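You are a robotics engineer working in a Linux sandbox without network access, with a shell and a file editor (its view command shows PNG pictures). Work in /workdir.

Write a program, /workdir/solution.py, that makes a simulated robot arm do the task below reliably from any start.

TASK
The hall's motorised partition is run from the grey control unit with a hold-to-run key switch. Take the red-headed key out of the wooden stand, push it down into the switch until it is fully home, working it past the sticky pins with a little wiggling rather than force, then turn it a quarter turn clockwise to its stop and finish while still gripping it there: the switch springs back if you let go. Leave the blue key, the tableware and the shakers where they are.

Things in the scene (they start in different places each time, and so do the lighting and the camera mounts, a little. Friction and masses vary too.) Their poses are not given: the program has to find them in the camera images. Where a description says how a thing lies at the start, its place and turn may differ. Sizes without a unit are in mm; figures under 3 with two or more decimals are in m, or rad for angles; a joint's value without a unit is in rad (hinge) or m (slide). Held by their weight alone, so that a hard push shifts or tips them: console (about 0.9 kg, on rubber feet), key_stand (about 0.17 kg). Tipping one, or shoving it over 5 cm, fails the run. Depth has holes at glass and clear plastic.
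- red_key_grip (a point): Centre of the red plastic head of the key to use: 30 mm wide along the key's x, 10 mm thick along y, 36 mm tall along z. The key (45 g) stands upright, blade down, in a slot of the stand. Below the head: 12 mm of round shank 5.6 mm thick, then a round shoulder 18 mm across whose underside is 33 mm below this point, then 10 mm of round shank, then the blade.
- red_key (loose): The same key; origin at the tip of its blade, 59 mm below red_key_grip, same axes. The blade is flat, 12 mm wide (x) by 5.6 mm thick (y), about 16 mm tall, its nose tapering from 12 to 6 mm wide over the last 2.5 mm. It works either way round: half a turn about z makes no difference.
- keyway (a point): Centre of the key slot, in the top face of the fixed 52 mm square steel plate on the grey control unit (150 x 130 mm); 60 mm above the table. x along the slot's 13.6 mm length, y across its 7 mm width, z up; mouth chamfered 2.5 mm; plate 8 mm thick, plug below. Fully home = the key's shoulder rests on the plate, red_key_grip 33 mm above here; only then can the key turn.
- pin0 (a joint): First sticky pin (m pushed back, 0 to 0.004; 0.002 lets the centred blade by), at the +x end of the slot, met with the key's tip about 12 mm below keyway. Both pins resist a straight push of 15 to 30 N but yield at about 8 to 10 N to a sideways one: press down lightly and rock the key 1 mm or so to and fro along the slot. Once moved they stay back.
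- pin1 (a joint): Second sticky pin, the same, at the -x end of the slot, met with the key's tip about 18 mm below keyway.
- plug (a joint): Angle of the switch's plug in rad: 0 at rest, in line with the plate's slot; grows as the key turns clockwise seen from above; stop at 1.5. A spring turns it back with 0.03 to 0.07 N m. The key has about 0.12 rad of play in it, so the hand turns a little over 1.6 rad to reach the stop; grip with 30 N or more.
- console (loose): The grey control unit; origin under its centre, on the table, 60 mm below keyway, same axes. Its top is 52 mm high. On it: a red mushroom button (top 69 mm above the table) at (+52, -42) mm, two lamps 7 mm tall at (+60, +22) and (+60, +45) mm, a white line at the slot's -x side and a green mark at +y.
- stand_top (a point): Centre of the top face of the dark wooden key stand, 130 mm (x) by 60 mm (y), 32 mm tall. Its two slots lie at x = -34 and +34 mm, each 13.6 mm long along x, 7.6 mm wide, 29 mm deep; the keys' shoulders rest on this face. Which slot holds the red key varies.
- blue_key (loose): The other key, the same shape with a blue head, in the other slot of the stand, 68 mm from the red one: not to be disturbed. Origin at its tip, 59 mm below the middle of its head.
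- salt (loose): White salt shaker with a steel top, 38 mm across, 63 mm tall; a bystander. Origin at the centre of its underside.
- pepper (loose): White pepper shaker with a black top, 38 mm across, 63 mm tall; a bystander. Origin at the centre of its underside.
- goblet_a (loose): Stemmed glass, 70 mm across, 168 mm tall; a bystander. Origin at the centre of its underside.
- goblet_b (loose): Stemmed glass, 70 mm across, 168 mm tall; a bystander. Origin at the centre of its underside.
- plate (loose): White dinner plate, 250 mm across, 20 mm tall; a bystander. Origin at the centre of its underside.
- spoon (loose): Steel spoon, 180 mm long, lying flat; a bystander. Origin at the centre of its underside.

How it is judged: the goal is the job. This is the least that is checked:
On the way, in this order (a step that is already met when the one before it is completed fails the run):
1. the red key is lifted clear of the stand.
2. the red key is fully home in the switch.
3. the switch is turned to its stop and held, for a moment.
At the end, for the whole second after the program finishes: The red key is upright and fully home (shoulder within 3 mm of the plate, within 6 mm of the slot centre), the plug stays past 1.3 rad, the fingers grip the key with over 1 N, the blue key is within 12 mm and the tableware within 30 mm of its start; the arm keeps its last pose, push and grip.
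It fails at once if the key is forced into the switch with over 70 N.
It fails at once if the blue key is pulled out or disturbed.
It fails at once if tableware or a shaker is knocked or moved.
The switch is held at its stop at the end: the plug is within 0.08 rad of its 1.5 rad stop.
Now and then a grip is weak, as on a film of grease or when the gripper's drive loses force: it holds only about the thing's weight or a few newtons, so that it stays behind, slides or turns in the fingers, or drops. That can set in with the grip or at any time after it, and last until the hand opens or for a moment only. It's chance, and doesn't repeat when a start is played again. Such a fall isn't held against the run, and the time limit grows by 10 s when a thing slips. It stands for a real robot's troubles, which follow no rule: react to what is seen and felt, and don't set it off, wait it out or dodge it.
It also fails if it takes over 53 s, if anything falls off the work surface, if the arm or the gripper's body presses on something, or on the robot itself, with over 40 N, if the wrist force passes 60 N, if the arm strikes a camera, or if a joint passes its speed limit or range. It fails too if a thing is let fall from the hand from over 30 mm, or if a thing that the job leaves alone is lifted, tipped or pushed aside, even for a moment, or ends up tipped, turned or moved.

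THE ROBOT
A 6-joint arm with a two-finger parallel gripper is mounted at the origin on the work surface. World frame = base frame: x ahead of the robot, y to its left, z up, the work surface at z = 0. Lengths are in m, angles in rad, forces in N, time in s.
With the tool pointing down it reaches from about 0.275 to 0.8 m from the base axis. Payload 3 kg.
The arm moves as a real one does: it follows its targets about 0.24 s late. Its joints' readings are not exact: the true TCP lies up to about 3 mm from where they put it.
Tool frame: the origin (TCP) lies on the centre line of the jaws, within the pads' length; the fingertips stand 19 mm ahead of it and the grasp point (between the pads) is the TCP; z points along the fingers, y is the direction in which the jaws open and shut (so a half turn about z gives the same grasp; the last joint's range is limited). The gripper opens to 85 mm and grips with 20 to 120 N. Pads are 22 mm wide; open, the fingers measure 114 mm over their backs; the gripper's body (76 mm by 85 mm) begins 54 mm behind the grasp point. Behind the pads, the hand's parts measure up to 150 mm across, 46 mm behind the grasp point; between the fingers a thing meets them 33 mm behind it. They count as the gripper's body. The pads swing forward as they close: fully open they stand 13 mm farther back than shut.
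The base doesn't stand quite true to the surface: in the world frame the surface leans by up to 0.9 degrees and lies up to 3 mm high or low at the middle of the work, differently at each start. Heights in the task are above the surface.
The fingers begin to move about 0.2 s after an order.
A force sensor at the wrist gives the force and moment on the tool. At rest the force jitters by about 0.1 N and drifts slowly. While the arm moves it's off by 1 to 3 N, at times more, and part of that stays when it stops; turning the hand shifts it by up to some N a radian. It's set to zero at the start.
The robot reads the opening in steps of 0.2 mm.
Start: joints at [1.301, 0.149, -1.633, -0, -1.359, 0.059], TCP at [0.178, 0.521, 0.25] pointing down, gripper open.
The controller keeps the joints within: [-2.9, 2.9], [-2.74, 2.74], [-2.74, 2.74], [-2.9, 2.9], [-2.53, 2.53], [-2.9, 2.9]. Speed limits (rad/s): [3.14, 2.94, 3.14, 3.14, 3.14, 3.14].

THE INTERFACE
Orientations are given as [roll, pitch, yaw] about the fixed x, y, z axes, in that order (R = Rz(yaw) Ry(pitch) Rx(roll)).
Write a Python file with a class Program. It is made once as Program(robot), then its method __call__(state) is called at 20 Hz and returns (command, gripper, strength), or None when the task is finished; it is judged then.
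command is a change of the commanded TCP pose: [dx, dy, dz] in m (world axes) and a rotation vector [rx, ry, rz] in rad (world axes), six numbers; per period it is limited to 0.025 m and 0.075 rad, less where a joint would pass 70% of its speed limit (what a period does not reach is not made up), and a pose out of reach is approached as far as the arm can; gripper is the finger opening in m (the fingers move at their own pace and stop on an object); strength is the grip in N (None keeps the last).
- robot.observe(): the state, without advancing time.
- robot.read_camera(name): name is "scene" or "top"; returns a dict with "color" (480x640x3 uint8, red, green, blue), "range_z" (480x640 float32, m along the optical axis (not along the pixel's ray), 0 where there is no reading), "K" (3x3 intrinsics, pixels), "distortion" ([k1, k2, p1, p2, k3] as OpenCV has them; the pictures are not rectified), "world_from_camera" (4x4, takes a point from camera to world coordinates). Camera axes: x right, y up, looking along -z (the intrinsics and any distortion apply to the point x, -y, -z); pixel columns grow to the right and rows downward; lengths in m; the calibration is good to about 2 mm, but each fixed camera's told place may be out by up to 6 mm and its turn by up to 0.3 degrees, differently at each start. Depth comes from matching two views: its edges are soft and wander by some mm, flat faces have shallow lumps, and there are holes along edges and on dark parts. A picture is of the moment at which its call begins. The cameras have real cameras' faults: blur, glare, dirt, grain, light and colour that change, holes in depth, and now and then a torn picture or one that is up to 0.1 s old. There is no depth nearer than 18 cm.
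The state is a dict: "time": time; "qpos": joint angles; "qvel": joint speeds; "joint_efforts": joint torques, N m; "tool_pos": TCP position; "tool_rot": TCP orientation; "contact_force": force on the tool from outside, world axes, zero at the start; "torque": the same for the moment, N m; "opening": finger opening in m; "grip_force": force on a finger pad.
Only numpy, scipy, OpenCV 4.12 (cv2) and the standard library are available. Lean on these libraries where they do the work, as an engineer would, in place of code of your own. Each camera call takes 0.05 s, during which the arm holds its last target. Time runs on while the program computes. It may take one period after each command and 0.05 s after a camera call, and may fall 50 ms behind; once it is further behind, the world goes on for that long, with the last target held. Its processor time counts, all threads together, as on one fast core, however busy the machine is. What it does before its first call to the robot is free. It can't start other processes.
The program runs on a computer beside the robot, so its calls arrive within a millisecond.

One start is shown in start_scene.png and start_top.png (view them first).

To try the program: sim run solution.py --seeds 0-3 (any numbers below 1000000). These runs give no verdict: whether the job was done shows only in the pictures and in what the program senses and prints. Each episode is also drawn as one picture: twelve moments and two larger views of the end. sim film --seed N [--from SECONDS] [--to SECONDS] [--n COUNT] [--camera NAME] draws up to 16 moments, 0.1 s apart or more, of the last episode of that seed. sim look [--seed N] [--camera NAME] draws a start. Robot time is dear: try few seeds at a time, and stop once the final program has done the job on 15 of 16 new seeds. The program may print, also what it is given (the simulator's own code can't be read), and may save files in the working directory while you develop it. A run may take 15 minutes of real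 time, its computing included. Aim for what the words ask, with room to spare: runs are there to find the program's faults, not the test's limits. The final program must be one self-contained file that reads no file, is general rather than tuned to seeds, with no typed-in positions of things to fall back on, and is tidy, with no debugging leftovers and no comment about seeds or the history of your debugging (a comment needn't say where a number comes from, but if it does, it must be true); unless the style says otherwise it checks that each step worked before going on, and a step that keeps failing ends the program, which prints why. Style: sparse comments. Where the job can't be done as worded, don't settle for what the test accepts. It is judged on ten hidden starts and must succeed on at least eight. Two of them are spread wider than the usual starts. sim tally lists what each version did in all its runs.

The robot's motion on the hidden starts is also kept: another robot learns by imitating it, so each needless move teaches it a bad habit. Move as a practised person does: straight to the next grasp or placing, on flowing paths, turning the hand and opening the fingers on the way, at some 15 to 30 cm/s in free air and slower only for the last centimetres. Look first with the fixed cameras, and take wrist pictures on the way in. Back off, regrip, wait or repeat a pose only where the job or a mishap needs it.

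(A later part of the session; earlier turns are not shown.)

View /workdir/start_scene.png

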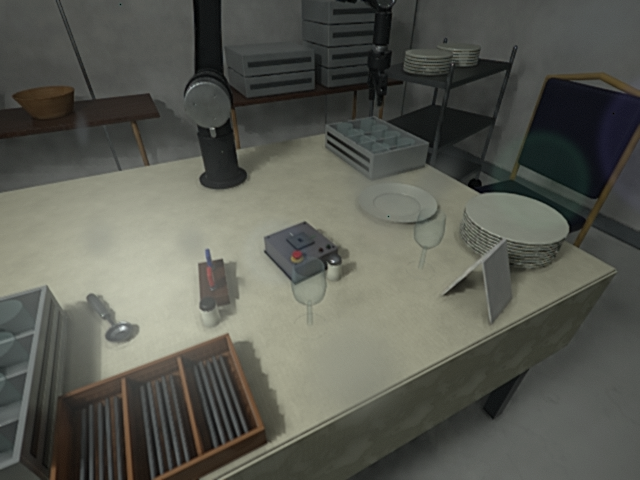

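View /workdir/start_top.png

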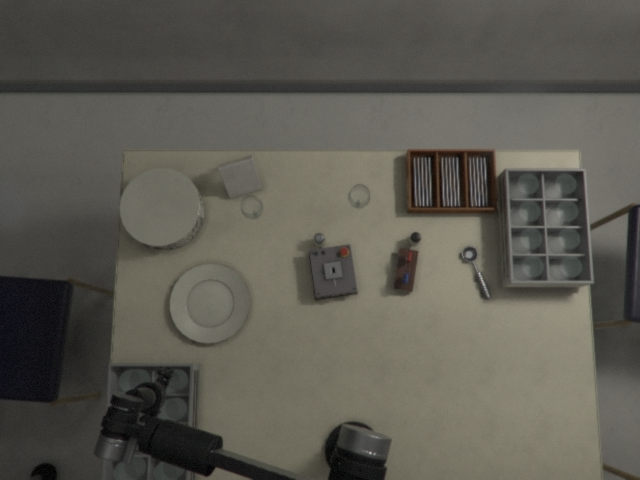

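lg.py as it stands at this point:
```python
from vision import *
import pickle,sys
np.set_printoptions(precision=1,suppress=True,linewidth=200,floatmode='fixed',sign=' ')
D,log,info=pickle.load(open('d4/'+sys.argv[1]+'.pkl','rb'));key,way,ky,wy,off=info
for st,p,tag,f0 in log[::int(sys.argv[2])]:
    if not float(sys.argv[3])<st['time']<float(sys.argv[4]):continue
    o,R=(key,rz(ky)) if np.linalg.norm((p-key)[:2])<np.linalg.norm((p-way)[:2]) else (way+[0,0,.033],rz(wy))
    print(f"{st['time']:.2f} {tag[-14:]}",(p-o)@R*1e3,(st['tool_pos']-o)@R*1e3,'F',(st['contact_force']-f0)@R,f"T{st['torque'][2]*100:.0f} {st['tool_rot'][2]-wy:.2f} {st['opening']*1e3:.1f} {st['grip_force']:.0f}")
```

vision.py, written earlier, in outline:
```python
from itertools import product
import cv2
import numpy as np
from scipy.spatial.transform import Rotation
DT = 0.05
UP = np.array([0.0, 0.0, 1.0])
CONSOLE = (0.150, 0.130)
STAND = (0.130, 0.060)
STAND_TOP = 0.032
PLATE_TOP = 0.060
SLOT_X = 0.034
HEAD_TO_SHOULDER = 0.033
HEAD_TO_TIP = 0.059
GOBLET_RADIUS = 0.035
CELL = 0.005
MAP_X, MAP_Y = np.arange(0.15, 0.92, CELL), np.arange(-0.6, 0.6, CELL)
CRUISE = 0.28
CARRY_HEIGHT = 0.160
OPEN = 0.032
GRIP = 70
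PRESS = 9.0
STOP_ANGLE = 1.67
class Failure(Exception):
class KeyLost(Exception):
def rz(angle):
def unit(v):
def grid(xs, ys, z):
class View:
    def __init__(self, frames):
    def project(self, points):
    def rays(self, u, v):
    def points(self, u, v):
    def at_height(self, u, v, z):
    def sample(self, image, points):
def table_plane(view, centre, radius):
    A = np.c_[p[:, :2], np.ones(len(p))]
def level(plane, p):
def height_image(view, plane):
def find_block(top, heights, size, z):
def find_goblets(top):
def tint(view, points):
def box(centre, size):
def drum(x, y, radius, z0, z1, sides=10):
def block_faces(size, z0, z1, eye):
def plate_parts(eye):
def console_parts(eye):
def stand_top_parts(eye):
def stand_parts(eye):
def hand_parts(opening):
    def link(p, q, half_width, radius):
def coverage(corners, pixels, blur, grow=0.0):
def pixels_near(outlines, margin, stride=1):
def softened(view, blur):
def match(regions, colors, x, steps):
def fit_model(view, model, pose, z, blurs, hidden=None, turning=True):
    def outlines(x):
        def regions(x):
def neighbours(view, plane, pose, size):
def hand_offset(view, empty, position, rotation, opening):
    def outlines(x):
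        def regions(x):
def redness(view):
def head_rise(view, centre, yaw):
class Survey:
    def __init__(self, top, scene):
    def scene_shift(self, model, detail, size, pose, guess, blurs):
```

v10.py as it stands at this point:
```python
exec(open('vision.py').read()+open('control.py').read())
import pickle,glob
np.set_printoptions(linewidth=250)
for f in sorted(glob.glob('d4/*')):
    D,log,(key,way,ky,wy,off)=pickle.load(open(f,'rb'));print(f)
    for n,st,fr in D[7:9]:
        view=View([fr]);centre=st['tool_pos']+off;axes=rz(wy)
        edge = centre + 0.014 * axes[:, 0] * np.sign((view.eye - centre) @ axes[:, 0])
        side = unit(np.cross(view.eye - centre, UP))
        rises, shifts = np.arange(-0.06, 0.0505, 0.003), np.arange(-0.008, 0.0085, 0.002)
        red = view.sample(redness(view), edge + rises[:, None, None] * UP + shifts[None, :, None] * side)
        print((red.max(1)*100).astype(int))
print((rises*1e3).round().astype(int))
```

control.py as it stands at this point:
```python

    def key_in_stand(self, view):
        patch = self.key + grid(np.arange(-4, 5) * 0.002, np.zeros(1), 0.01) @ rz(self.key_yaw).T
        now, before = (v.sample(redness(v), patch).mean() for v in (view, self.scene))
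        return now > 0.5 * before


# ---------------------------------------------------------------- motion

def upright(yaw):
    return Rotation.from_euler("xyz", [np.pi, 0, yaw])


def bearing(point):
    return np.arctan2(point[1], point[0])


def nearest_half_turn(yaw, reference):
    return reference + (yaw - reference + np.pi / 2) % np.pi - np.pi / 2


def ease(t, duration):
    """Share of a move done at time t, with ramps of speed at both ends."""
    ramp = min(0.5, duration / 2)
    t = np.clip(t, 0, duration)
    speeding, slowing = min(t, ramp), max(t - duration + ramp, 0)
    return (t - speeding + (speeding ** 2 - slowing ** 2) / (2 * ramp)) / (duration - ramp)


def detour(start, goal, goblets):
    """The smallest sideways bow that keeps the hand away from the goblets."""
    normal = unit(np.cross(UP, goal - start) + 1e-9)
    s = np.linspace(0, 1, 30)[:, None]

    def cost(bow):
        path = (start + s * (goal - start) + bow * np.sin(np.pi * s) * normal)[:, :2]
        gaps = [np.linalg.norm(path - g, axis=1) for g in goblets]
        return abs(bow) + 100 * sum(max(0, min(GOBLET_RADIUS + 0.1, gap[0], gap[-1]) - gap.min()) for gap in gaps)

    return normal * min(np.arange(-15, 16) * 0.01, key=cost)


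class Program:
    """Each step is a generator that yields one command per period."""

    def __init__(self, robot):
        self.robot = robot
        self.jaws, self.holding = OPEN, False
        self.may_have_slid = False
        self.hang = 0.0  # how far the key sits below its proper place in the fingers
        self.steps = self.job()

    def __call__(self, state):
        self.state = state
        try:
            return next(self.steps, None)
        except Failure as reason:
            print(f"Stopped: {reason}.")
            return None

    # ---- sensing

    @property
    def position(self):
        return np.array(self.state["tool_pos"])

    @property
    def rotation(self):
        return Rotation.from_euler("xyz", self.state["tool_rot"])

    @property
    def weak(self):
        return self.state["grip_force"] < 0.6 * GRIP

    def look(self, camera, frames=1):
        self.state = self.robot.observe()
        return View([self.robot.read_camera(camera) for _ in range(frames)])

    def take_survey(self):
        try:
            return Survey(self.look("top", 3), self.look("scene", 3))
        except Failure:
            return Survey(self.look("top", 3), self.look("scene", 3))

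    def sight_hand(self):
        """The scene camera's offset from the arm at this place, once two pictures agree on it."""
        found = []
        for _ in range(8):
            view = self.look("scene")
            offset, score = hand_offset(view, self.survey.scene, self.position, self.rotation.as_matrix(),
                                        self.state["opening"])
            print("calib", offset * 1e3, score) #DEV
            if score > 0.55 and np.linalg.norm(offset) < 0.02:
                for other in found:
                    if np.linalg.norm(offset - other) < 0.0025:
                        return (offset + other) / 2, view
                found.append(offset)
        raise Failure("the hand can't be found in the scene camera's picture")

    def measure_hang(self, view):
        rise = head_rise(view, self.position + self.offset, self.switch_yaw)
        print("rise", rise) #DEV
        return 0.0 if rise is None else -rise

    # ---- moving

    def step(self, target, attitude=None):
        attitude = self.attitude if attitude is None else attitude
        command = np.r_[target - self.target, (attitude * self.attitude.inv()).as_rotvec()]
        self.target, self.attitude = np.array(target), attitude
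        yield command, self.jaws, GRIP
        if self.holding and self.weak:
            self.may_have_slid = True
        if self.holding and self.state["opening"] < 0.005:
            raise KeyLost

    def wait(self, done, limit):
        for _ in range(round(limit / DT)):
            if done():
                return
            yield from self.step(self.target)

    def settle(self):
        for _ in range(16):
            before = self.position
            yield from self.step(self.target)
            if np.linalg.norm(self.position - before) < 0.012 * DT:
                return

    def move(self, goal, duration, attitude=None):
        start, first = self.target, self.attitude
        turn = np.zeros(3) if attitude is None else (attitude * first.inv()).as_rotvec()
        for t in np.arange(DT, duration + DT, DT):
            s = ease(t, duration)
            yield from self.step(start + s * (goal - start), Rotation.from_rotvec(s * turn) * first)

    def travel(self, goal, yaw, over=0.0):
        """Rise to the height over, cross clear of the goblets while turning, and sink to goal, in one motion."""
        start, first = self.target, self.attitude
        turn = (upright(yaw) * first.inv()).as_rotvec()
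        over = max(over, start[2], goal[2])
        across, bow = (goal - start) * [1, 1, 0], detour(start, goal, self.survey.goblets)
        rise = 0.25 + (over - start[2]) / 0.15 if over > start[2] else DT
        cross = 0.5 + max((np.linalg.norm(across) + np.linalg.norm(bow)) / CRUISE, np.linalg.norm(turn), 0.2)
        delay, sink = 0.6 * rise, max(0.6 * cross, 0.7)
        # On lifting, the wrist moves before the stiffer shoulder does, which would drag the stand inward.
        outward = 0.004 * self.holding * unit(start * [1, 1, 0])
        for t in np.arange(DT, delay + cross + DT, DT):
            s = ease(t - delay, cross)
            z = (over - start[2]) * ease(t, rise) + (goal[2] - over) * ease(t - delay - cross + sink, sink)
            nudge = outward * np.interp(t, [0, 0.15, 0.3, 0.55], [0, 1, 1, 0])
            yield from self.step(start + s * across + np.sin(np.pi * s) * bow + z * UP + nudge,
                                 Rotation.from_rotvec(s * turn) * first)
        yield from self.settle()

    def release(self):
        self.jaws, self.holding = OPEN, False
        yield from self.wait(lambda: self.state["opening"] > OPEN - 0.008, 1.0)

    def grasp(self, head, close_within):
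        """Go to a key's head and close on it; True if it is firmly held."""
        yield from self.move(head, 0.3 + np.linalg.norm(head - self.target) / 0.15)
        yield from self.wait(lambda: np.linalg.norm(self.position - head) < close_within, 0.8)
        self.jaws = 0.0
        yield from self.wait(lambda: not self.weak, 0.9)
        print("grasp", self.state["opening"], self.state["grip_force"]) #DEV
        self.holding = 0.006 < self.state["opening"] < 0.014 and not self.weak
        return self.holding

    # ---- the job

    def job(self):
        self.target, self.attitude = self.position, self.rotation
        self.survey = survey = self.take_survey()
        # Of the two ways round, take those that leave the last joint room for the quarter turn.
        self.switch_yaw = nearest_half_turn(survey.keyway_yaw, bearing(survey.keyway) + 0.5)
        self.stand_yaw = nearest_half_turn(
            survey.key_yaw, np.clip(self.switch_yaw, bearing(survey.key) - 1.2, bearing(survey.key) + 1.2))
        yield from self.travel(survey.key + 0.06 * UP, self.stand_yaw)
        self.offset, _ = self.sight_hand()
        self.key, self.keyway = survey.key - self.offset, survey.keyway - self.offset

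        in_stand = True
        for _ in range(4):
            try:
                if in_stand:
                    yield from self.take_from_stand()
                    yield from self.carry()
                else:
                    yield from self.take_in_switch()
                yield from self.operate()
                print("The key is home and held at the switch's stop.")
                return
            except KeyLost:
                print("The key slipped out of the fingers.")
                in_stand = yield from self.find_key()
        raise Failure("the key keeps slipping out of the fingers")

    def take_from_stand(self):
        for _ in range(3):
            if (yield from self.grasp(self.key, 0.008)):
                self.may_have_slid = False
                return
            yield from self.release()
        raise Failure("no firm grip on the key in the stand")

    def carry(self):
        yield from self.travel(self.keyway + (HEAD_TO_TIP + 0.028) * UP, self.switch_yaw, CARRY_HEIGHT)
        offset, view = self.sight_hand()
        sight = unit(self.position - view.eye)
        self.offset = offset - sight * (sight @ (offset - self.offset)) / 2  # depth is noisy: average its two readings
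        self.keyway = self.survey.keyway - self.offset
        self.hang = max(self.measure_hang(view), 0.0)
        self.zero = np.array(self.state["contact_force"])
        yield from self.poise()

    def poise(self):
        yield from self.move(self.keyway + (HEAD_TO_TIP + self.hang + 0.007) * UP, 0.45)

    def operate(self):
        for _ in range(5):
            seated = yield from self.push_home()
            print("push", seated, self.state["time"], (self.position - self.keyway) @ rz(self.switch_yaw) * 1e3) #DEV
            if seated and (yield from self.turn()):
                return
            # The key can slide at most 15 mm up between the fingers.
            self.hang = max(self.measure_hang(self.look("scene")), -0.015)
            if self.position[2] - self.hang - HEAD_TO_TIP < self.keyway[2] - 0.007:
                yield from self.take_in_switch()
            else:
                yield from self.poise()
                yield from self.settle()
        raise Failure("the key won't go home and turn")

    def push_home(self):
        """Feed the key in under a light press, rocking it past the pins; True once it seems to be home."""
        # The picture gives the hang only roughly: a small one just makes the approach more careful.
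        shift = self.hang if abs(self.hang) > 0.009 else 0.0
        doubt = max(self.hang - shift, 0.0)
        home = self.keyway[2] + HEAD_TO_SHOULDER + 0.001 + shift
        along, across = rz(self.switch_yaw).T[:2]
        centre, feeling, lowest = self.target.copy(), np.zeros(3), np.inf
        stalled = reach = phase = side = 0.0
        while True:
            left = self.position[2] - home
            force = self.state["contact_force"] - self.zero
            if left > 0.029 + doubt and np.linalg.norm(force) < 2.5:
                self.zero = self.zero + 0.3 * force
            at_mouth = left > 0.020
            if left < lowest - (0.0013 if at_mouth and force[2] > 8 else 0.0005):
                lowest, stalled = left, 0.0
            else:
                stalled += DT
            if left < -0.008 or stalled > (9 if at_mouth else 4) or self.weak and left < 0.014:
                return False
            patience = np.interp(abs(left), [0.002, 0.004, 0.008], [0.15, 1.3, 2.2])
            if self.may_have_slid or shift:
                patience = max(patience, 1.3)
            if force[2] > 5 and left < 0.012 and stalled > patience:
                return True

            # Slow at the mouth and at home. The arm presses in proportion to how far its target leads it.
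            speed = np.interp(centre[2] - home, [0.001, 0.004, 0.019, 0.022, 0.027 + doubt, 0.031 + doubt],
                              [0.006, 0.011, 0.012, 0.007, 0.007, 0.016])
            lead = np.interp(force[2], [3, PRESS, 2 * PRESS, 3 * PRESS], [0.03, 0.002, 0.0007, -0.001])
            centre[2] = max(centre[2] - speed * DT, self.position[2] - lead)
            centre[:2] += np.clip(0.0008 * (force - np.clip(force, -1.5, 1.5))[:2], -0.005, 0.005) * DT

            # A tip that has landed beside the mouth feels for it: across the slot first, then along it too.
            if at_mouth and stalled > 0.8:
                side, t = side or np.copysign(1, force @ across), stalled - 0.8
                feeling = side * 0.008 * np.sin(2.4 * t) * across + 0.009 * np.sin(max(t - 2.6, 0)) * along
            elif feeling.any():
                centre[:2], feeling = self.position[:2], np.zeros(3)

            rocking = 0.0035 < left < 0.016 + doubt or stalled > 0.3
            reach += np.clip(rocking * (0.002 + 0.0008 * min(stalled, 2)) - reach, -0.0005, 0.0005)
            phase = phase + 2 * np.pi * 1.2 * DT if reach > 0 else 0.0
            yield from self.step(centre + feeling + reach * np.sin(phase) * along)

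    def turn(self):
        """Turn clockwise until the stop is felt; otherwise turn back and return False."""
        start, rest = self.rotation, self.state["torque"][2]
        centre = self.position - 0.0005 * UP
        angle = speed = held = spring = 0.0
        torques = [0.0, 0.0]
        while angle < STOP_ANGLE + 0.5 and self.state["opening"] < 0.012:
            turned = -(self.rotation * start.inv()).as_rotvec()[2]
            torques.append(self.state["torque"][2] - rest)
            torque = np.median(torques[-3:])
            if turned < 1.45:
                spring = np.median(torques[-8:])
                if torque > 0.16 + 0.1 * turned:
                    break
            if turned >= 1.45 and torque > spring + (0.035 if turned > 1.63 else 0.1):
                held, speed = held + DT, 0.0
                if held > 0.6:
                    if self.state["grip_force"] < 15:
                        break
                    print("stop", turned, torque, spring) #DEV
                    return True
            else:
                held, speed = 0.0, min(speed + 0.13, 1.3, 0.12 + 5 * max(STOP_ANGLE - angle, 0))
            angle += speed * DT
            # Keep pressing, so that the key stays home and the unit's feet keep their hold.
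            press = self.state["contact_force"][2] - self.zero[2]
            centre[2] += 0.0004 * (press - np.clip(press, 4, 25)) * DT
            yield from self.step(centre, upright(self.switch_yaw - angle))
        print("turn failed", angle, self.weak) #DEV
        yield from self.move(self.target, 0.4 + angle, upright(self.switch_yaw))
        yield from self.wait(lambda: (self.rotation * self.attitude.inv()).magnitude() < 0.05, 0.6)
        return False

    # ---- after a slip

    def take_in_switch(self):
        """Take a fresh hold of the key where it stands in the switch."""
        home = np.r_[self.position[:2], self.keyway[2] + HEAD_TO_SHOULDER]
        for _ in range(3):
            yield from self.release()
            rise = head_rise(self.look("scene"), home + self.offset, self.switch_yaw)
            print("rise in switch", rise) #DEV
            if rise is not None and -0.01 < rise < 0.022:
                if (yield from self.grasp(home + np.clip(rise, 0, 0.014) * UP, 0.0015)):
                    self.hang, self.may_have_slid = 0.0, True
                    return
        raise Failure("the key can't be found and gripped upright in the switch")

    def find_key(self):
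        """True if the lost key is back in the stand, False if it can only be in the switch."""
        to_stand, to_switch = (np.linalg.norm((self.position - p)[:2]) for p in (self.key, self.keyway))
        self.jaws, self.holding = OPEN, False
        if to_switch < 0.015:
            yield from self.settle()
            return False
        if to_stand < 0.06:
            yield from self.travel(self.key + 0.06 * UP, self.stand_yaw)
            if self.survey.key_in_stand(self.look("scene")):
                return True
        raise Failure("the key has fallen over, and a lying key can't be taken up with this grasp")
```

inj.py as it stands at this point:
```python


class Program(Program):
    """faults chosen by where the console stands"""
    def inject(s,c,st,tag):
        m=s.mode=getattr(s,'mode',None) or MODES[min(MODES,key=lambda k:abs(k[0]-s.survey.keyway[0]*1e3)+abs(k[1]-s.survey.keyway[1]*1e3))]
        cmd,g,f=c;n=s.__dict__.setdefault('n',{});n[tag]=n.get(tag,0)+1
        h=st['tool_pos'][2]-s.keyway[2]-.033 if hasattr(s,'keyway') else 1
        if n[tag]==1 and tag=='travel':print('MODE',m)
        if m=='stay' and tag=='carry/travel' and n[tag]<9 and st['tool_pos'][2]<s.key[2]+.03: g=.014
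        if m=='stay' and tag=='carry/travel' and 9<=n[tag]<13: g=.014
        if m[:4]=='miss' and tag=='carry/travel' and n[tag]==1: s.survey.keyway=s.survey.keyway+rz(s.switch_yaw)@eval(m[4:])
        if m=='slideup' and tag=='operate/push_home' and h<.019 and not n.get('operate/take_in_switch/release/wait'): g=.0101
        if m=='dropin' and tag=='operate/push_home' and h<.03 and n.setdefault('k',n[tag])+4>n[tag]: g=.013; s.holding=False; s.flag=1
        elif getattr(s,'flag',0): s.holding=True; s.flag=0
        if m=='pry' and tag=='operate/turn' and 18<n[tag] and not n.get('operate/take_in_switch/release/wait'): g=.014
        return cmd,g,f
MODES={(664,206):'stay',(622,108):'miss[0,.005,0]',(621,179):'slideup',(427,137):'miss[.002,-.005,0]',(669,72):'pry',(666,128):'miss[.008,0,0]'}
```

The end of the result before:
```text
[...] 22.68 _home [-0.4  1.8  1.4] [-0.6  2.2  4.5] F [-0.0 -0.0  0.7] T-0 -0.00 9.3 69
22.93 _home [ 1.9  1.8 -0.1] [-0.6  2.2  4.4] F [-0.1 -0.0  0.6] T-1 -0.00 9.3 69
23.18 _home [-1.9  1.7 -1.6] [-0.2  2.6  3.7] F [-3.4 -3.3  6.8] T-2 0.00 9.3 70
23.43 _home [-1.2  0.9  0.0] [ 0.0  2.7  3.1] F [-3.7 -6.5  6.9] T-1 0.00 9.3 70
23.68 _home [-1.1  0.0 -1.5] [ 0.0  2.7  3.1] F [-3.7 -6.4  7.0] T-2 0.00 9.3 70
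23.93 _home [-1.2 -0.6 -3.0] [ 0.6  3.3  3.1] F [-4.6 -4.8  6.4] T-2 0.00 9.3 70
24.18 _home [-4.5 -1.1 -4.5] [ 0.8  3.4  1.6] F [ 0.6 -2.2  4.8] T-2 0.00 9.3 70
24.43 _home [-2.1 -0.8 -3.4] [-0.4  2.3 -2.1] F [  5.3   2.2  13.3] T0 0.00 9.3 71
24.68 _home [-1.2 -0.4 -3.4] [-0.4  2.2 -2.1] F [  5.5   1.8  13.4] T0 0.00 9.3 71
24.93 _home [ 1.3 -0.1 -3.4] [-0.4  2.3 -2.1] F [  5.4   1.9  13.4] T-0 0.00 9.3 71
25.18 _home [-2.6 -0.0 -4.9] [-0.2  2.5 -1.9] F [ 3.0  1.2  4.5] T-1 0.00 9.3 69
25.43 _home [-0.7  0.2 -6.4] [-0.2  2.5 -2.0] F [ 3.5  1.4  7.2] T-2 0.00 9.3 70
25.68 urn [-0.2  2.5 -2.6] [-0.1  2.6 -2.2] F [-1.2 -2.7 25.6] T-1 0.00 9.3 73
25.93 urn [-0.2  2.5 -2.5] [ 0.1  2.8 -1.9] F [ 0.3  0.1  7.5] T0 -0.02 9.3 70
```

```bash
cd /workdir; python3 - <<'E'
c=open('control.py').read()
def rep(a,b):
    global c
    assert a in c,a
    c=c.replace(a,b)
def sub(a,b,new):
    global c
    i=c.index(a);j=c.index(b,i);c=c[:i]+new+c[j:]
sub('    def push_home','    def turn','''    def push_home(self):
        """Feed the key in under a light press, rocking it past the pins; True once it seems to be home."""
        # The picture gives the hang only roughly: a small one just makes the approach more careful.
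        shift = self.hang if self.hang > 0.009 else 0.0
        doubt = max(self.hang - shift, 0.0)
        home = self.keyway[2] + HEAD_TO_SHOULDER + 0.001 + shift
        along = rz(self.switch_yaw)[:, 0]
        centre, lowest = self.target.copy(), np.inf
        stalled = reach = phase = 0.0
        searched = False
        while True:
            left, force = self.position[2] - home, self.force
            if left > 0.029 + doubt and np.linalg.norm(force) < 1:
                self.zero = self.zero + 0.3 * force
            lowest, stalled = (left, 0.0) if left < lowest - 0.0005 else (lowest, stalled + DT)

            # A weak grip lets the key slide up, so it is only sure to stand in the slot once the hand is low.
            if left < (0.001 if self.weak else -0.008) or stalled > 4:
                return False
            patience = np.interp(abs(left), [0.002, 0.004, 0.008], [0.15, 1.6, 2.2])
            if self.may_have_slid or shift:
                patience = max(patience, 1.6)
            if force[2] > 5 and left < 0.012 and stalled > patience and not self.weak:
                return True
            if force[2] > 5 and stalled > 0.9 and (left > 0.020 or self.weak and left > 0.005):
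                if searched or not (yield from self.feel_for_mouth()):
                    return False
                centre, stalled, reach, searched = self.position - 0.002 * UP, 0.0, 0.0, True

            # Slow at the mouth and at home. The arm presses in proportion to how far its target leads it.
            speed = np.interp(centre[2] - home, [0.001, 0.004, 0.019, 0.022, 0.027 + doubt, 0.031 + doubt],
                              [0.006, 0.011, 0.012, 0.007, 0.007, 0.016])
            centre[2] = max(centre[2] - speed * DT, self.position[2] - press_lead(force[2]))
            centre[:2] += np.clip(0.0008 * (force - np.clip(force, -1.5, 1.5))[:2], -0.005, 0.005) * DT

            # The joints' friction takes up much of the rocking, so it widens while the key is stuck.
            rocking = 0.0035 < left < 0.016 + doubt or stalled > 0.3
            wanted = rocking * (0.002 + 0.003 * min(stalled, 1.2)) if abs(force @ along) < 9 else min(reach, 0.003)
            reach += np.clip(wanted - reach, -0.0005, 0.0005)
            phase = phase + 2 * np.pi * 1.2 * DT if reach > 0 else 0.0
            yield from self.step(centre + reach * np.sin(phase) * along)

    def feel_for_mouth(self):
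        """Slide a tip that has landed beside the slot over the plate; True when it sinks in."""
        origin, axes = self.position, rz(self.switch_yaw)
        side = np.copysign(0.006, self.force @ axes[:, 1])
        for x, y in ((0, side), (0, -side), (0.007, -side), (0.007, side), (-0.007, side), (-0.007, -side)):
            for _ in range(60):
                if self.position[2] < origin[2] - 0.0012:
                    print("found", (self.position - origin) @ axes, self.state["time"]) #DEV
                    return True
                way = (origin + axes @ [x, y, 0] - self.position)[:2]
                if np.linalg.norm(way) < 0.002:
                    break
                lead = (self.target - self.position)[:2] + 0.014 * DT * unit(way)
                z = max(self.target[2] - 0.007 * DT, self.position[2] - press_lead(self.force[2]))
                yield from self.step(np.r_[self.position[:2] + np.clip(lead, -0.01, 0.01), z])
        return False

''')
rep('''class Program:''','''def press_lead(force):
    """How far the target may lie below the hand while the key is pushed back with this force."""
    return np.interp(force, [3, PRESS, 2 * PRESS, 3 * PRESS], [0.03, 0.002, 0.0007, -0.001])


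class Program:''')
rep('''    @property
    def weak''','''    @property
    def force(self):
        return self.state["contact_force"] - self.zero

    @property
    def weak''')
rep('''            press = self.state["contact_force"][2] - self.zero[2]
''','''            press = self.force[2]
''')
rep('''                held, speed = 0.0, min(speed + 0.13, 1.3, 0.12''','''                fastest = 0.5 if self.may_have_slid and turned < 0.35 else 1.3
                held, speed = 0.0, min(speed + 0.13, fastest, 0.12''')
rep('''        self.may_have_slid = False
        self.hang''','''        self.zero = np.zeros(3)
        self.may_have_slid = False
        self.hang''')
rep('''            else:
                yield from self.poise()
''','''            else:
                yield from self.move(self.target + 0.008 * UP, 0.3)
                yield from self.poise()
''')
open('control.py','w').write(c)
i=open('inj.py').read()
i=i.replace("if m=='slideup' and tag=='operate/push_home' and h<.019 and","if m=='slideup' and tag=='carry/travel' and n[tag]==1: s.survey.keyway=s.survey.keyway+rz(s.switch_yaw)@[0,-.0015,0]\n        if m=='slideup' and tag[:17]=='operate/push_home' and h<.027 and").replace('g=.0101','g=.0100')
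open('inj.py','w').write(i)
E
cat vision.py control.py dev.py inj.py > t4.py; sim run t4.py --seeds 1-5 | grep -v -e drawn -e calib; python3 lg.py $(ls -t d4 | grep -E '^6(19|20|21)_1[78]' | head -1 | cut -d. -f1) 4 9.5 22
```

```text
seed 1: ran (19.92 s, 0.37 s of it while the program computed)
  peaks (forces smoothed over 0.04 s; joint_speed as a share of its limit): {'wrist_N': 26.81, 'joint_speed': 0.41}
  printed:
    MODE miss[0,.005,0]
    grasp 0.009264 69.11094903945923
    rise 0.0010000000000000356
    found [-0.0022 -0.0047 -0.0015] 12.0167
    push True 15.7167 [-0.1574 -4.4624 34.476 ]
    stop 1.7348038960280008 0.17823377918693573 0.07514371729616554
    The key is home and held at the switch's stop.
    621_113 drag 1.4 raw [  7.9 -13.6   8.8 -14.5] end [-0.  -4.7 34.5] [ 4.3 -6.3 15.9] mouth 27.2
seed 2: ran (24.67 s, 0.33 s of it while the program computed)
  peaks (forces smoothed over 0.04 s; joint_speed as a share of its limit): {'wrist_N': 27.16, 'joint_speed': 0.41}
  printed:
    MODE slideup
    grasp 0.009264 68.62950682640076
    rise -0.005999999999999971
    push False 13.125 [ 0.4577  0.3452 34.8833]
    rise 0.0020000000000000365
    rise in switch 0.005000000000000039
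    grasp 0.009264 68.6707091331482
    push True 19.925 [ 2.3184  1.3951 29.3306]
    stop 1.7380385303238635 0.22780541435249166 0.10918655984281282
    The key is home and held at the switch's stop.
    620_179 drag 1.4 raw [-11.3   0.5  -6.5   1.2] end [ 0.9  0.2 29.2] [-12.    1.9  22.7] mouth 7.3
seed 3: ran (20.65 s, 0.3 s of it while the program computed)
  peaks (forces smoothed over 0.04 s; joint_speed as a share of its limit): {'wrist_N': 28.85, 'joint_speed': 0.41}
  printed:
    MODE miss[.002,-.005,0]
    grasp 0.009264 68.62602710723877
    rise 0.0030000000000000374
    found [-0.003   0.0061 -0.0017] 13.2
    push True 16.55 [-2.8839  5.575  33.5951]
    stop 1.721542092998792 0.16668501432940547 0.07505997403292593
    The key is home and held at the switch's stop.
    429_133 drag 0.8 raw [3.4 4.7 4.2 4.8] end [-2.9  5.6 33.6] [-9.3 -2.5 23. ] mouth 29.9
seed 4: ran (23.27 s, 0.32 s of it while the program computed)
  peaks (forces smoothed over 0.04 s; joint_speed as a share of its limit): {'wrist_N': 23.64, 'joint_speed': 0.41}
  printed:
    MODE pry
    grasp 0.009264 68.81912112236023
    rise -0.003999999999999969
    push True 12.8167 [-0.1218  0.9834 34.4814]
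    turn failed 1.2024999999999995 True
    rise 3.469446951953614e-17
    rise in switch 3.469446951953614e-17
    grasp 0.009264 69.00714755058289
    push True 18.4667 [ 0.7672  2.8954 33.3028]
    stop 1.746219684347253 0.20649581350945861 0.1179936932700246
    The key is home and held at the switch's stop.
    669_72 drag 1.4 raw [ 3.8  0.5  5.  -0.4] end [ 1.   3.  33.4] [ 0.4 -6.8 10.4] mouth 5.3
seed 5: ran (28.72 s, 0.32 s of it while the program computed)
  peaks (forces smoothed over 0.04 s; joint_speed as a share of its limit): {'wrist_N': 29.54, 'joint_speed': 0.41}
  printed:
    MODE miss[.008,0,0]
    grasp 0.009264 68.96172523498535
    rise -0.001999999999999967
    found [-0.0097 -0.0014 -0.0017] 20.5667
    push True 24.4667 [-7.9231 -0.788  35.056 ]
    stop 1.738629503127447 0.1773344785410331 0.052634980636156396
    The key is home and held at the switch's stop.
    674_128 drag 0.8 raw [ 3.2 -1.8  9.8 -4.6] end [-7.8 -0.8 35.1] [ 5.6 -0.9  5.3] mouth 32.0
5 run
9.62 rate/push_home [  0.0   0.0  30.2] [-0.4  0.9 32.8] F [-0.2 -0.2  0.5] T-1 0.00 9.3 68
9.82 rate/push_home [  0.0   0.0  28.8] [-0.5  0.9 31.4] F [-0.0 -0.0  0.2] T-1 0.00 9.3 68
10.03 rate/push_home [  0.0   0.0  27.4] [-0.5  0.9 30.0] F [-0.3  0.3  0.4] T-1 0.00 9.3 68
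10.22 rate/push_home [  0.0   0.0  26.0] [-0.5  0.9 28.6] F [-0.1 -0.0  0.2] T-0 0.00 9.3 68
10.43 rate/push_home [  0.0   0.0  24.6] [-0.4  0.8 27.2] F [-0.4  0.2  0.2] T-0 0.00 9.3 68
10.62 rate/push_home [  0.0   0.0  23.2] [  0.3   0.2  26.2] F [-1.3  0.2  5.3] T-1 0.00 9.3 68
10.82 rate/push_home [  0.0   0.0  21.7] [  0.4   0.2  24.6] F [-0.1  0.1  1.8] T0 0.00 10.0 1
11.03 rate/push_home [ 0.2 -0.0 19.6] [  0.3   0.1  22.9] F [-0.1  0.5  2.8] T0 0.00 10.0 1
11.22 rate/push_home [  1.9   0.0  17.2] [  0.3   0.1  21.0] F [-0.0  0.4  2.3] T1 0.00 10.0 1
11.43 rate/push_home [-0.5  0.0 14.9] [ 0.9 -0.1 18.2] F [-0.3  2.0  7.6] T-0 0.00 10.0 3
11.62 rate/push_home [-2.0  0.0 12.6] [ 1.2 -0.1 16.6] F [ 0.1  1.4  5.2] T-1 0.00 10.0 2
11.82 rate/push_home [  0.2   0.1  13.6] [ 0.8 -0.4 14.6] F [-0.7  2.4 16.0] T-0 0.00 10.0 7
12.03 rate/push_home [  1.8   0.4  11.3] [-0.1 -0.5 13.3] F [ 0.1  3.6  1.3] T-0 -0.00 10.0 7
12.22 rate/push_home [-0.2  0.9  9.2] [-0.7 -1.1  9.9] F [ 1.0  4.3  1.4] T-1 -0.00 10.0 8
12.43 rate/push_home [-2.4  1.1  7.0] [-0.8 -1.2  8.7] F [-0.6  2.2  0.2] T-2 -0.00 10.0 5
12.62 rate/push_home [-0.6  1.1  4.8] [ 0.5 -0.1  8.6] F [-0.4 -0.5  0.7] T-1 -0.00 10.0 0
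12.82 rate/push_home [ 3.0  1.1  2.9] [ 1.1  0.4  8.3] F [-1.2 -1.1  2.4] T-1 -0.00 10.0 2
13.03 rate/push_home [ 0.0  1.1  1.6] [ 0.8  0.2  3.1] F [-0.0  0.7  3.2] T-1 -0.00 10.0 1
13.28 h/release/wait [-0.4  1.1  1.3] [ 0.3  1.2  1.8] F [ 0.8 -4.2  1.6] T0 -0.00 10.0 6
13.47 h/release/wait [-0.4  1.1  1.3] [ 0.4  2.8  1.8] F [ 0.0  0.0  0.7] T-0 0.00 23.4 0
13.72 tch/grasp/move [ 0.2  0.6  3.9] [-0.1  2.7  1.4] F [-0.3 -0.2  0.5] T-0 0.00 32.0 0
13.93 tch/grasp/wait [ 0.5  0.3  5.0] [-0.5  2.2  0.9] F [ 0.1  0.1  0.6] T-1 0.00 32.0 0
14.12 tch/grasp/wait [ 0.5  0.3  5.0] [-0.9  1.9  3.2] F [ 0.0  0.1  0.6] T0 0.00 32.0 0
14.32 tch/grasp/wait [ 0.5  0.3  5.0] [-1.1  1.7  4.5] F [-0.0  0.3  0.4] T-1 0.00 32.0 0
14.53 tch/grasp/wait [ 0.5  0.3  5.0] [-1.0  1.3  4.7] F [-0.2  0.1  0.4] T-0 0.00 32.0 0
14.72 tch/grasp/wait [ 0.5  0.3  5.0] [-1.0  1.3  4.8] F [-0.0  0.2  0.6] T-1 0.00 32.0 0
14.93 tch/grasp/wait [ 0.5  0.3  5.0] [-0.3  0.3  4.8] F [-0.4  0.1  0.5] T-2 0.00 32.0 0
15.12 rate/push_home [ 0.6  0.3  4.5] [-0.0 -0.1  4.8] F [-0.5  0.4 -0.1] T-0 0.00 9.3 69
15.32 rate/push_home [ 2.8  0.3  2.7] [-0.0 -0.1  4.9] F [-1.1 -0.3 -0.9] T-1 0.00 9.3 69
15.53 rate/push_home [-0.7  0.2  1.4] [ 1.8  0.7  6.6] F [-4.1 -0.4  0.9] T-2 0.00 9.3 69
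15.72 rate/push_home [-4.0  0.1  0.2] [ 2.1  0.7  6.8] F [-4.5  0.2  2.4] T-2 0.00 9.3 69
15.93 rate/push_home [ 0.0  0.2 -1.0] [ 1.4 -0.2  3.0] F [ 3.5  1.2  5.8] T-2 -0.00 9.3 70
16.12 rate/push_home [ 1.1  0.3 -0.3] [ 1.3 -0.2  2.3] F [ 4.2  1.0  6.8] T-1 -0.00 9.3 70
16.32 rate/push_home [ 0.6  0.5  0.3] [ 1.4 -0.2  2.1] F [  4.3   0.9  10.3] T-0 -0.00 9.3 70
16.52 rate/push_home [ 3.1  0.6  0.2] [ 1.5 -0.1  2.1] F [ 3.5  0.5  9.8] T-1 -0.00 9.3 70
16.73 rate/push_home [ 0.0  0.6 -0.3] [ 2.2  0.7  1.7] F [-2.1 -0.2  8.5] T-1 -0.00 9.3 70
16.93 rate/push_home [ 0.1  0.6 -1.2] [ 2.3  0.7  1.4] F [-0.9  0.1  8.4] T-1 -0.00 9.3 70
17.12 rate/push_home [ 2.0  0.6 -2.4] [ 2.3  0.8  1.4] F [-0.8  0.1  8.3] T-2 -0.00 9.3 70
17.32 rate/push_home [ 2.3  0.6 -0.3] [ 2.3  0.8  1.4] F [-0.9  0.3 11.5] T-2 -0.00 9.3 70
17.52 rate/push_home [-0.5  0.6 -1.5] [ 2.0  0.4 -0.4] F [ 2.9 -0.6  0.7] T1 -0.00 9.3 69
17.73 rate/push_home [ 0.9  0.6 -2.7] [ 2.0  0.4 -0.4] F [ 2.7 -0.6  2.6] T1 -0.00 9.3 69
17.93 rate/push_home [ 1.7  0.7 -3.9] [ 2.0  0.4 -0.4] F [ 2.7 -0.6  2.6] T1 -0.00 9.3 69
18.12 rate/push_home [ 2.1  0.8 -5.1] [ 1.6  0.0 -2.5] F [ 4.8  1.3  2.6] T-1 -0.00 9.3 69
18.32 rate/push_home [ 1.5  0.9 -4.5] [ 1.5 -0.0 -3.6] F [  0.2   0.5  17.0] T-2 -0.00 9.3 71
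18.52 rate/push_home [ 1.7  0.9 -4.5] [ 1.5  0.0 -3.7] F [  0.0   0.3  16.8] T-3 -0.00 9.3 71
18.73 rate/push_home [ 3.8  0.9 -4.5] [ 1.5 -0.0 -3.7] F [ 0.3 -0.1 17.1] T-1 -0.00 9.3 71
18.93 rate/push_home [ 0.1  0.7 -3.6] [ 1.9  0.3 -3.7] F [-6.3 -4.6 22.3] T-5 0.00 9.3 72
19.12 rate/push_home [-4.4  0.4 -3.5] [ 2.0  0.5 -3.7] F [-6.1 -2.9 22.7] T-4 0.00 9.3 72
19.32 rate/push_home [ 1.1  0.4 -3.8] [ 1.3  0.3 -3.7] F [  6.2   0.3  19.1] T1 0.00 9.3 72
19.52 rate/push_home [ 6.8  0.6 -4.5] [ 1.3  0.2 -3.7] F [  6.7   0.9  17.3] T0 -0.00 9.3 72
19.73 rate/push_home [ 0.7  0.2 -3.3] [ 2.1  1.2 -3.7] F [-8.3 -5.1 24.0] T-4 0.00 9.3 72
19.93 operate/turn [ 2.3  1.4 -4.2] [ 2.3  1.4 -3.7] F [-9.7 -4.6 24.3] T-2 0.00 9.3 72
20.12 operate/turn [ 2.3  1.4 -4.2] [ 1.9  1.0 -3.7] F [-1.3  2.1 21.1] T2 -0.00 9.3 72
20.32 operate/turn [ 2.3  1.4 -4.2] [ 1.9  1.0 -3.7] F [-2.2  0.9 22.4] T4 -0.06 9.3 72
20.52 operate/turn [ 2.3  1.4 -4.2] [ 1.9  0.9 -3.7] F [-3.3 -1.8 21.6] T6 -0.15 9.3 72
20.73 operate/turn [ 2.3  1.4 -4.2] [ 1.9  0.9 -3.7] F [-2.8 -2.7 22.2] T8 -0.24 9.3 72
20.93 operate/turn [ 2.3  1.4 -4.2] [ 1.9  0.8 -3.7] F [-3.3 -4.4 22.9] T6 -0.34 9.3 72
21.12 operate/turn [ 2.3  1.4 -4.2] [ 1.9  0.8 -3.7] F [-3.5 -5.7 22.5] T7 -0.44 9.3 72
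21.32 operate/turn [ 2.3  1.4 -4.2] [ 1.8  0.8 -3.8] F [-4.6 -6.9 23.2] T8 -0.59 9.3 72
21.52 operate/turn [ 2.3  1.4 -4.2] [ 1.7  0.6 -3.8] F [-4.4 -7.8 22.3] T8 -0.80 9.3 72
21.73 operate/turn [ 2.3  1.4 -4.2] [ 1.5  0.4 -3.8] F [-6.2 -8.5 23.4] T9 -1.05 9.3 72
21.93 operate/turn [ 2.3  1.4 -4.2] [ 1.2  0.3 -3.8] F [-7.2 -6.5 22.9] T8 -1.31 9.3 72
```

```bash
cd /workdir; python3 - <<'E'
c=open('control.py').read()
def rep(a,b):
    global c
    assert a in c,a
    c=c.replace(a,b)
rep('keeps the hand away from the goblets."""','keeps the hand away from the goblets and the robot\'s base."""')
rep('''    def cost(bow):''','''    keep_out = [(g, GOBLET_RADIUS + 0.1) for g in goblets] + [(np.zeros(2), 0.32)]

    def cost(bow):''')
rep('''    s = np.linspace(0, 1, 30)[:, None]

''','''    s = np.linspace(0, 1, 30)[:, None]
''')
rep('''[np.linalg.norm(path - g, axis=1) for g in goblets]''','''[(np.linalg.norm(path - centre, axis=1), radius) for centre, radius in keep_out]''')
rep('min(GOBLET_RADIUS + 0.1, gap[0], gap[-1]) - gap.min()) for gap in gaps)','min(radius, gap[0], gap[-1]) - gap.min()) for gap, radius in gaps)')
rep("the key has fallen over, and a lying key can't be taken up with this grasp","the key has fallen outside the stand and the switch, and this program can't pick up a lying key")
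open('control.py','w').write(c)
E
cat vision.py control.py | grep -v '#DEV' > solution.py; python3 -m pyflakes solution.py; awk 'length>120' solution.py; wc -l solution.py; sed -n '255,420p' solution.py
cat > v15.py <<'E'
from vision import *
import pickle,glob,os
for f in sorted(glob.glob('d4/*'),key=os.path.getmtime)[-20:]:
    D,log,(key,way,ky,wy,off)=pickle.load(open(f,'rb'));S=Survey(View([d[2] for d in D[:3]]),View([d[2] for d in D[3:6]]))
    h=height_image(S.top,S.top_plane);s=fit_model(S.top,stand_parts,find_block(S.top,h,STAND,.032),0,(2,.8))+S.raw[1]
    sg=-np.sign((S.key-s)[:2]@rz(s[2])[:2,0]);m=lambda e:[box((sg*.034,0,.065),(.03,.01,.036))]
    a,b=[fit_model(v,m,s,level(S.plane,s),(1,.8),turning=False) for v in(S.scene,View([D[-1][2]]))]
    print(f,((b-a)[:2]*1e3).round(1),end='; ')
E
OMP_NUM_THREADS=1 python3 v15.py
```

```text
749 solution.py
    """Refine (x, y, yaw) of a model standing at height z, ignoring the pixels marked in hidden."""
    parts = model((view.eye - [*pose[:2], 0]) @ rz(pose[2]))
    corners, cuts = np.vstack(parts), np.cumsum([len(p) for p in parts])[:-1]

    def outlines(x):
        return np.split(view.project(corners @ rz(x[2]).T + [x[0], x[1], z]), cuts)

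    for blur in blurs:
        u, v = pixels_near(outlines(pose), int(2 + 2.5 * blur), 2 if blur > 1 else 1)
        if hidden is not None:
            u, v = u[~hidden[v, u]], v[~hidden[v, u]]
        pixels = np.float32(np.c_[u, v])
        around = np.arctan2(v - v.mean(), u - u.mean())
        table = np.float32([np.ones(len(u))] + [f(k * around) for k in (1, 2, 3) for f in (np.cos, np.sin)])

        def regions(x):
            rows, uncovered = [], 1
            for outline in outlines(x)[::-1]:
                rows.append(uncovered * coverage(outline, pixels, blur))
                uncovered = uncovered - rows[-1]
            return np.vstack([rows, table * uncovered]).T

        pose, _ = match(regions, softened(view, blur)[v, u], pose, np.array([3e-4, 3e-4, 4e-3 * turning]))
    return pose


def neighbours(view, plane, pose, size):
    """Pixels of things that stand beside a block and may hide it."""
    u, v = pixels_near([view.project(box((*pose[:2], 0.04), (0.26, 0.26, 0.08)))], 1)
    p = view.points(u, v)
    outside = (abs((p - [*pose[:2], 0]) @ rz(pose[2]))[:, :2] - np.array(size) / 2).max(1) > 0.01
    in_front = (p - pose)[:, :2] @ (view.eye - pose)[:2] > 0
    mask = np.zeros((480, 640), np.uint8)
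    mask[v, u] = outside & in_front & (p[:, 2] - level(plane, p) > 0.015) & (view.depth[v, u] > 0)
    return cv2.dilate(cv2.morphologyEx(mask, cv2.MORPH_OPEN, np.ones((3, 3))), np.ones((9, 9))) > 0


def hand_offset(view, empty, position, rotation, opening):
    """Where the camera sees the hand, less where the joints put it; empty is the view without the hand."""
    parts = hand_parts(opening)
    corners, cuts = np.vstack(parts) @ rotation.T + position, np.cumsum([len(p) for p in parts])[:-1]
    sight = unit(position - 0.03 * rotation[:, 2] - view.eye)
    side = unit(np.cross(sight, UP))
    across = np.array([side, np.cross(side, sight)])

    def outlines(x):
        return np.split(view.project(corners + x[:2] @ across), cuts)

    x = np.zeros(3)
    for blur in (2.5, 0.8):
        u, v = pixels_near(outlines(x)[:-1], int(2 + 2 * blur), 2 if blur > 1 else 1)
        pixels = np.float32(np.c_[u, v])
        a, b = (pixels - pixels.mean(0)).T / 30
        behind = softened(empty, blur)[v, u].mean(1) / 100 * np.array([np.ones_like(a), a, b, a * a, a * b, b * b])

        def regions(x):
            covered = [coverage(outline, pixels, blur, x[2]) for outline in outlines(x)]
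            hand = np.max(covered, 0)
            return np.vstack([hand, np.maximum(*covered[:2]), behind * (1 - hand)]).T

        x, score = match(regions, softened(view, blur)[v, u].mean(1, keepdims=True), x, np.array([3e-4, 3e-4, 0.05]))
    offset = x[:2] @ across

    # The outline gives two directions; the depth of the round body gives the third.
    u, v = pixels_near([view.project(box((0, 0, -0.13), (0.08, 0.08, 0.03)) @ rotation.T + position)], 2)
    p = (view.points(u, v) - position - offset) @ rotation
    radius = np.linalg.norm(p[:, :2], axis=1)
    facing = -(p[:, :2] @ (sight @ rotation)[:2]) / radius
    body = (abs(p[:, 2] + 0.129) < 0.012) & (abs(radius - 0.036) < 0.015) & (facing > 0.8 * facing.max())
    if body.sum() > 20:
        offset = offset + sight * np.median((0.036 - radius[body]) / facing[body])
    return offset, score


def redness(view):
    red, green, blue = np.moveaxis(view.color, -1, 0)
    return (red - np.maximum(green, blue)) / (red + green + blue + 30)


def head_rise(view, centre, yaw):
    """Rough height of an upright key's head above centre, from where its near edge begins; None if unseen."""
    along = rz(yaw)[:, 0]
    edge = centre + 0.014 * along * np.sign((view.eye - centre) @ along)
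    side = unit(np.cross(view.eye - centre, UP))
    rises, shifts = np.arange(-0.054, 0.0355, 0.001), np.arange(-0.006, 0.0065, 0.002)
    red = view.sample(redness(view), edge + rises[:, None, None] * UP + shifts[None, :, None] * side).max(1)
    smooth = np.convolve(red, np.ones(9) / 9, "valid")
    step = (smooth[9:] - smooth[:-9]) / (abs(smooth[9:]) + 0.3)
    return rises[9 + step.argmax()] + 0.016 if step.max() > 0.12 else None


class Survey:
    """Poses of the red key and the keyway as the scene camera sees them; the top camera finds them first."""

    def __init__(self, top, scene):
        self.top, self.scene = top, scene
        self.top_plane = table_plane(top, (0.5, 0), 0.4)
        heights = height_image(top, self.top_plane)
        console, stand = find_block(top, heights, CONSOLE, 0.052), find_block(top, heights, STAND, STAND_TOP)
        patch = np.arange(-2, 3) * 0.002
        console = max((console + [0, 0, turn] for turn in np.arange(-1, 3) * np.pi / 2), key=lambda pose: tint(
            top, (grid(patch, patch, 0.069) + [0.052, -0.042, 0]) @ rz(pose[2]).T + [*pose[:2], 0]))
        console = fit_model(top, console_parts, console, 0, (2, 0.8))
        console = fit_model(top, plate_parts, console, 0, (0.8,), turning=False)
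        stand = fit_model(top, stand_parts, stand, 0, (2, 0.8))
        stand = fit_model(top, stand_top_parts, stand, 0, (1.0, 0.8))
        slots = [rz(stand[2]) @ [x, 0, 0] for x in (-SLOT_X, SLOT_X)]
        tints = [tint(top, grid(2 * patch, patch / 2, 0.078) @ rz(stand[2]).T + s + [*stand[:2], 0]) for s in slots]
        if abs(tints[0] - tints[1]) < 0.05:
            raise Failure("the red key can't be told from the blue one")
        red = slots[int(np.argmax(tints))]

        self.plane = table_plane(scene, (console[:2] + stand[:2]) / 2, 0.28)
        console_shift = self.scene_shift(console_parts, plate_parts, CONSOLE, console, 0, (4, 2))
        stand_shift = self.scene_shift(stand_parts, stand_top_parts, STAND, stand, console_shift, (3,))
        self.top_shift = (console_shift + stand_shift) / 2
        self.keyway = self.place(console, console_shift, PLATE_TOP)
        self.key = self.place(stand, stand_shift, STAND_TOP + HEAD_TO_SHOULDER) + red
        self.keyway_yaw, self.key_yaw = console[2], stand[2]
        self.goblets = [g + self.top_shift[:2] for g in find_goblets(top)]

    def scene_shift(self, model, detail, size, pose, guess, blurs):
        """Where the scene camera sees a thing, less the top camera's pose. Shadows blur its foot, so end on detail."""
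        z = level(self.plane, pose)
        seen = fit_model(self.scene, model, pose + guess, z, blurs, turning=False)
        hidden = neighbours(self.scene, self.plane, seen, size)
        seen = fit_model(self.scene, model, seen, z, (1.5,), hidden, turning=False)
        seen = fit_model(self.scene, detail, seen, z, (1.0, 0.8), hidden, turning=False)
        if np.linalg.norm(seen - pose) > 0.04:
            raise Failure("the two cameras disagree")
        return seen - pose

    def place(self, pose, shift, height):
        """The scene camera is sure across its line of sight; along it the top camera has a say."""
        sight = unit((pose - self.scene.eye) * [1, 1, 0])
        point = pose + shift + sight * (sight @ (self.top_shift - shift)) / 2
        return np.array([*point[:2], level(self.plane, point) + height])

    def key_in_stand(self, view):
        patch = self.key + grid(np.arange(-4, 5) * 0.002, np.zeros(1), 0.01) @ rz(self.key_yaw).T
        now, before = (v.sample(redness(v), patch).mean() for v in (view, self.scene))
        return now > 0.5 * before


# ---------------------------------------------------------------- motion

def upright(yaw):
    return Rotation.from_euler("xyz", [np.pi, 0, yaw])


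def bearing(point):
    return np.arctan2(point[1], point[0])


def nearest_half_turn(yaw, reference):
    return reference + (yaw - reference + np.pi / 2) % np.pi - np.pi / 2


def ease(t, duration):
    """Share of a move done at time t, with ramps of speed at both ends."""
    ramp = min(0.5, duration / 2)
    t = np.clip(t, 0, duration)
    speeding, slowing = min(t, ramp), max(t - duration + ramp, 0)
    return (t - speeding + (speeding ** 2 - slowing ** 2) / (2 * ramp)) / (duration - ramp)


d4/427_137.pkl [-1.3  0.3]; d4/559_115.pkl [-3.1  1.4]; d4/476_117.pkl [ 0.3 -0.1]; d4/544_179.pkl [1.3 0.2]; d4/593_141.pkl [-1.   0.3]; d4/474_212.pkl [1.1 0.2]; d4/660_179.pkl [-1.6  0.3]; d4/590_160.pkl [ 2.2 -0.2]; d4/564_184.pkl [-0.9 -0. ]; d4/651_257.pkl [-21.7  -0.2]; d4/462_76.pkl [0.1 0. ]; d4/694_187.pkl [-0.4  0.2]; d4/588_70.pkl [0.3 0. ]; d4/664_207.pkl [-2.  -0.4]; d4/620_181.pkl [-0.6  0.5]; d4/429_133.pkl [-1.3  0.3]; d4/621_113.pkl [-3.3 -0.1]; d4/620_179.pkl [-0.6  0.5]; d4/669_72.pkl [-0.7  0.2]; d4/674_128.pkl [-0.6  0.2];
```

```bash
cd /workdir; cat > v16.py <<'E'
from vision import *
import pickle
D,log,(key,way,ky,wy,off)=pickle.load(open('d4/651_257.pkl','rb'));T=[]
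for d in (D[3],D[-1]):
    v=View([d[2]]);u,w=v.project(key-[0,0,.02]).astype(int);im=v.color[w-40:w+40,u-40:u+40,::-1];im=cv2.resize((np.clip(im/np.percentile(im,97),0,1)**.7*255).astype(np.uint8),None,fx=8,fy=8,interpolation=cv2.INTER_CUBIC);im[::80]=(0,255,0);im[:,::80]=(0,255,0);T.append(im)
cv2.imwrite('o0.png',np.hstack(T))
E
python3 v16.py
```

View /workdir/o0.png

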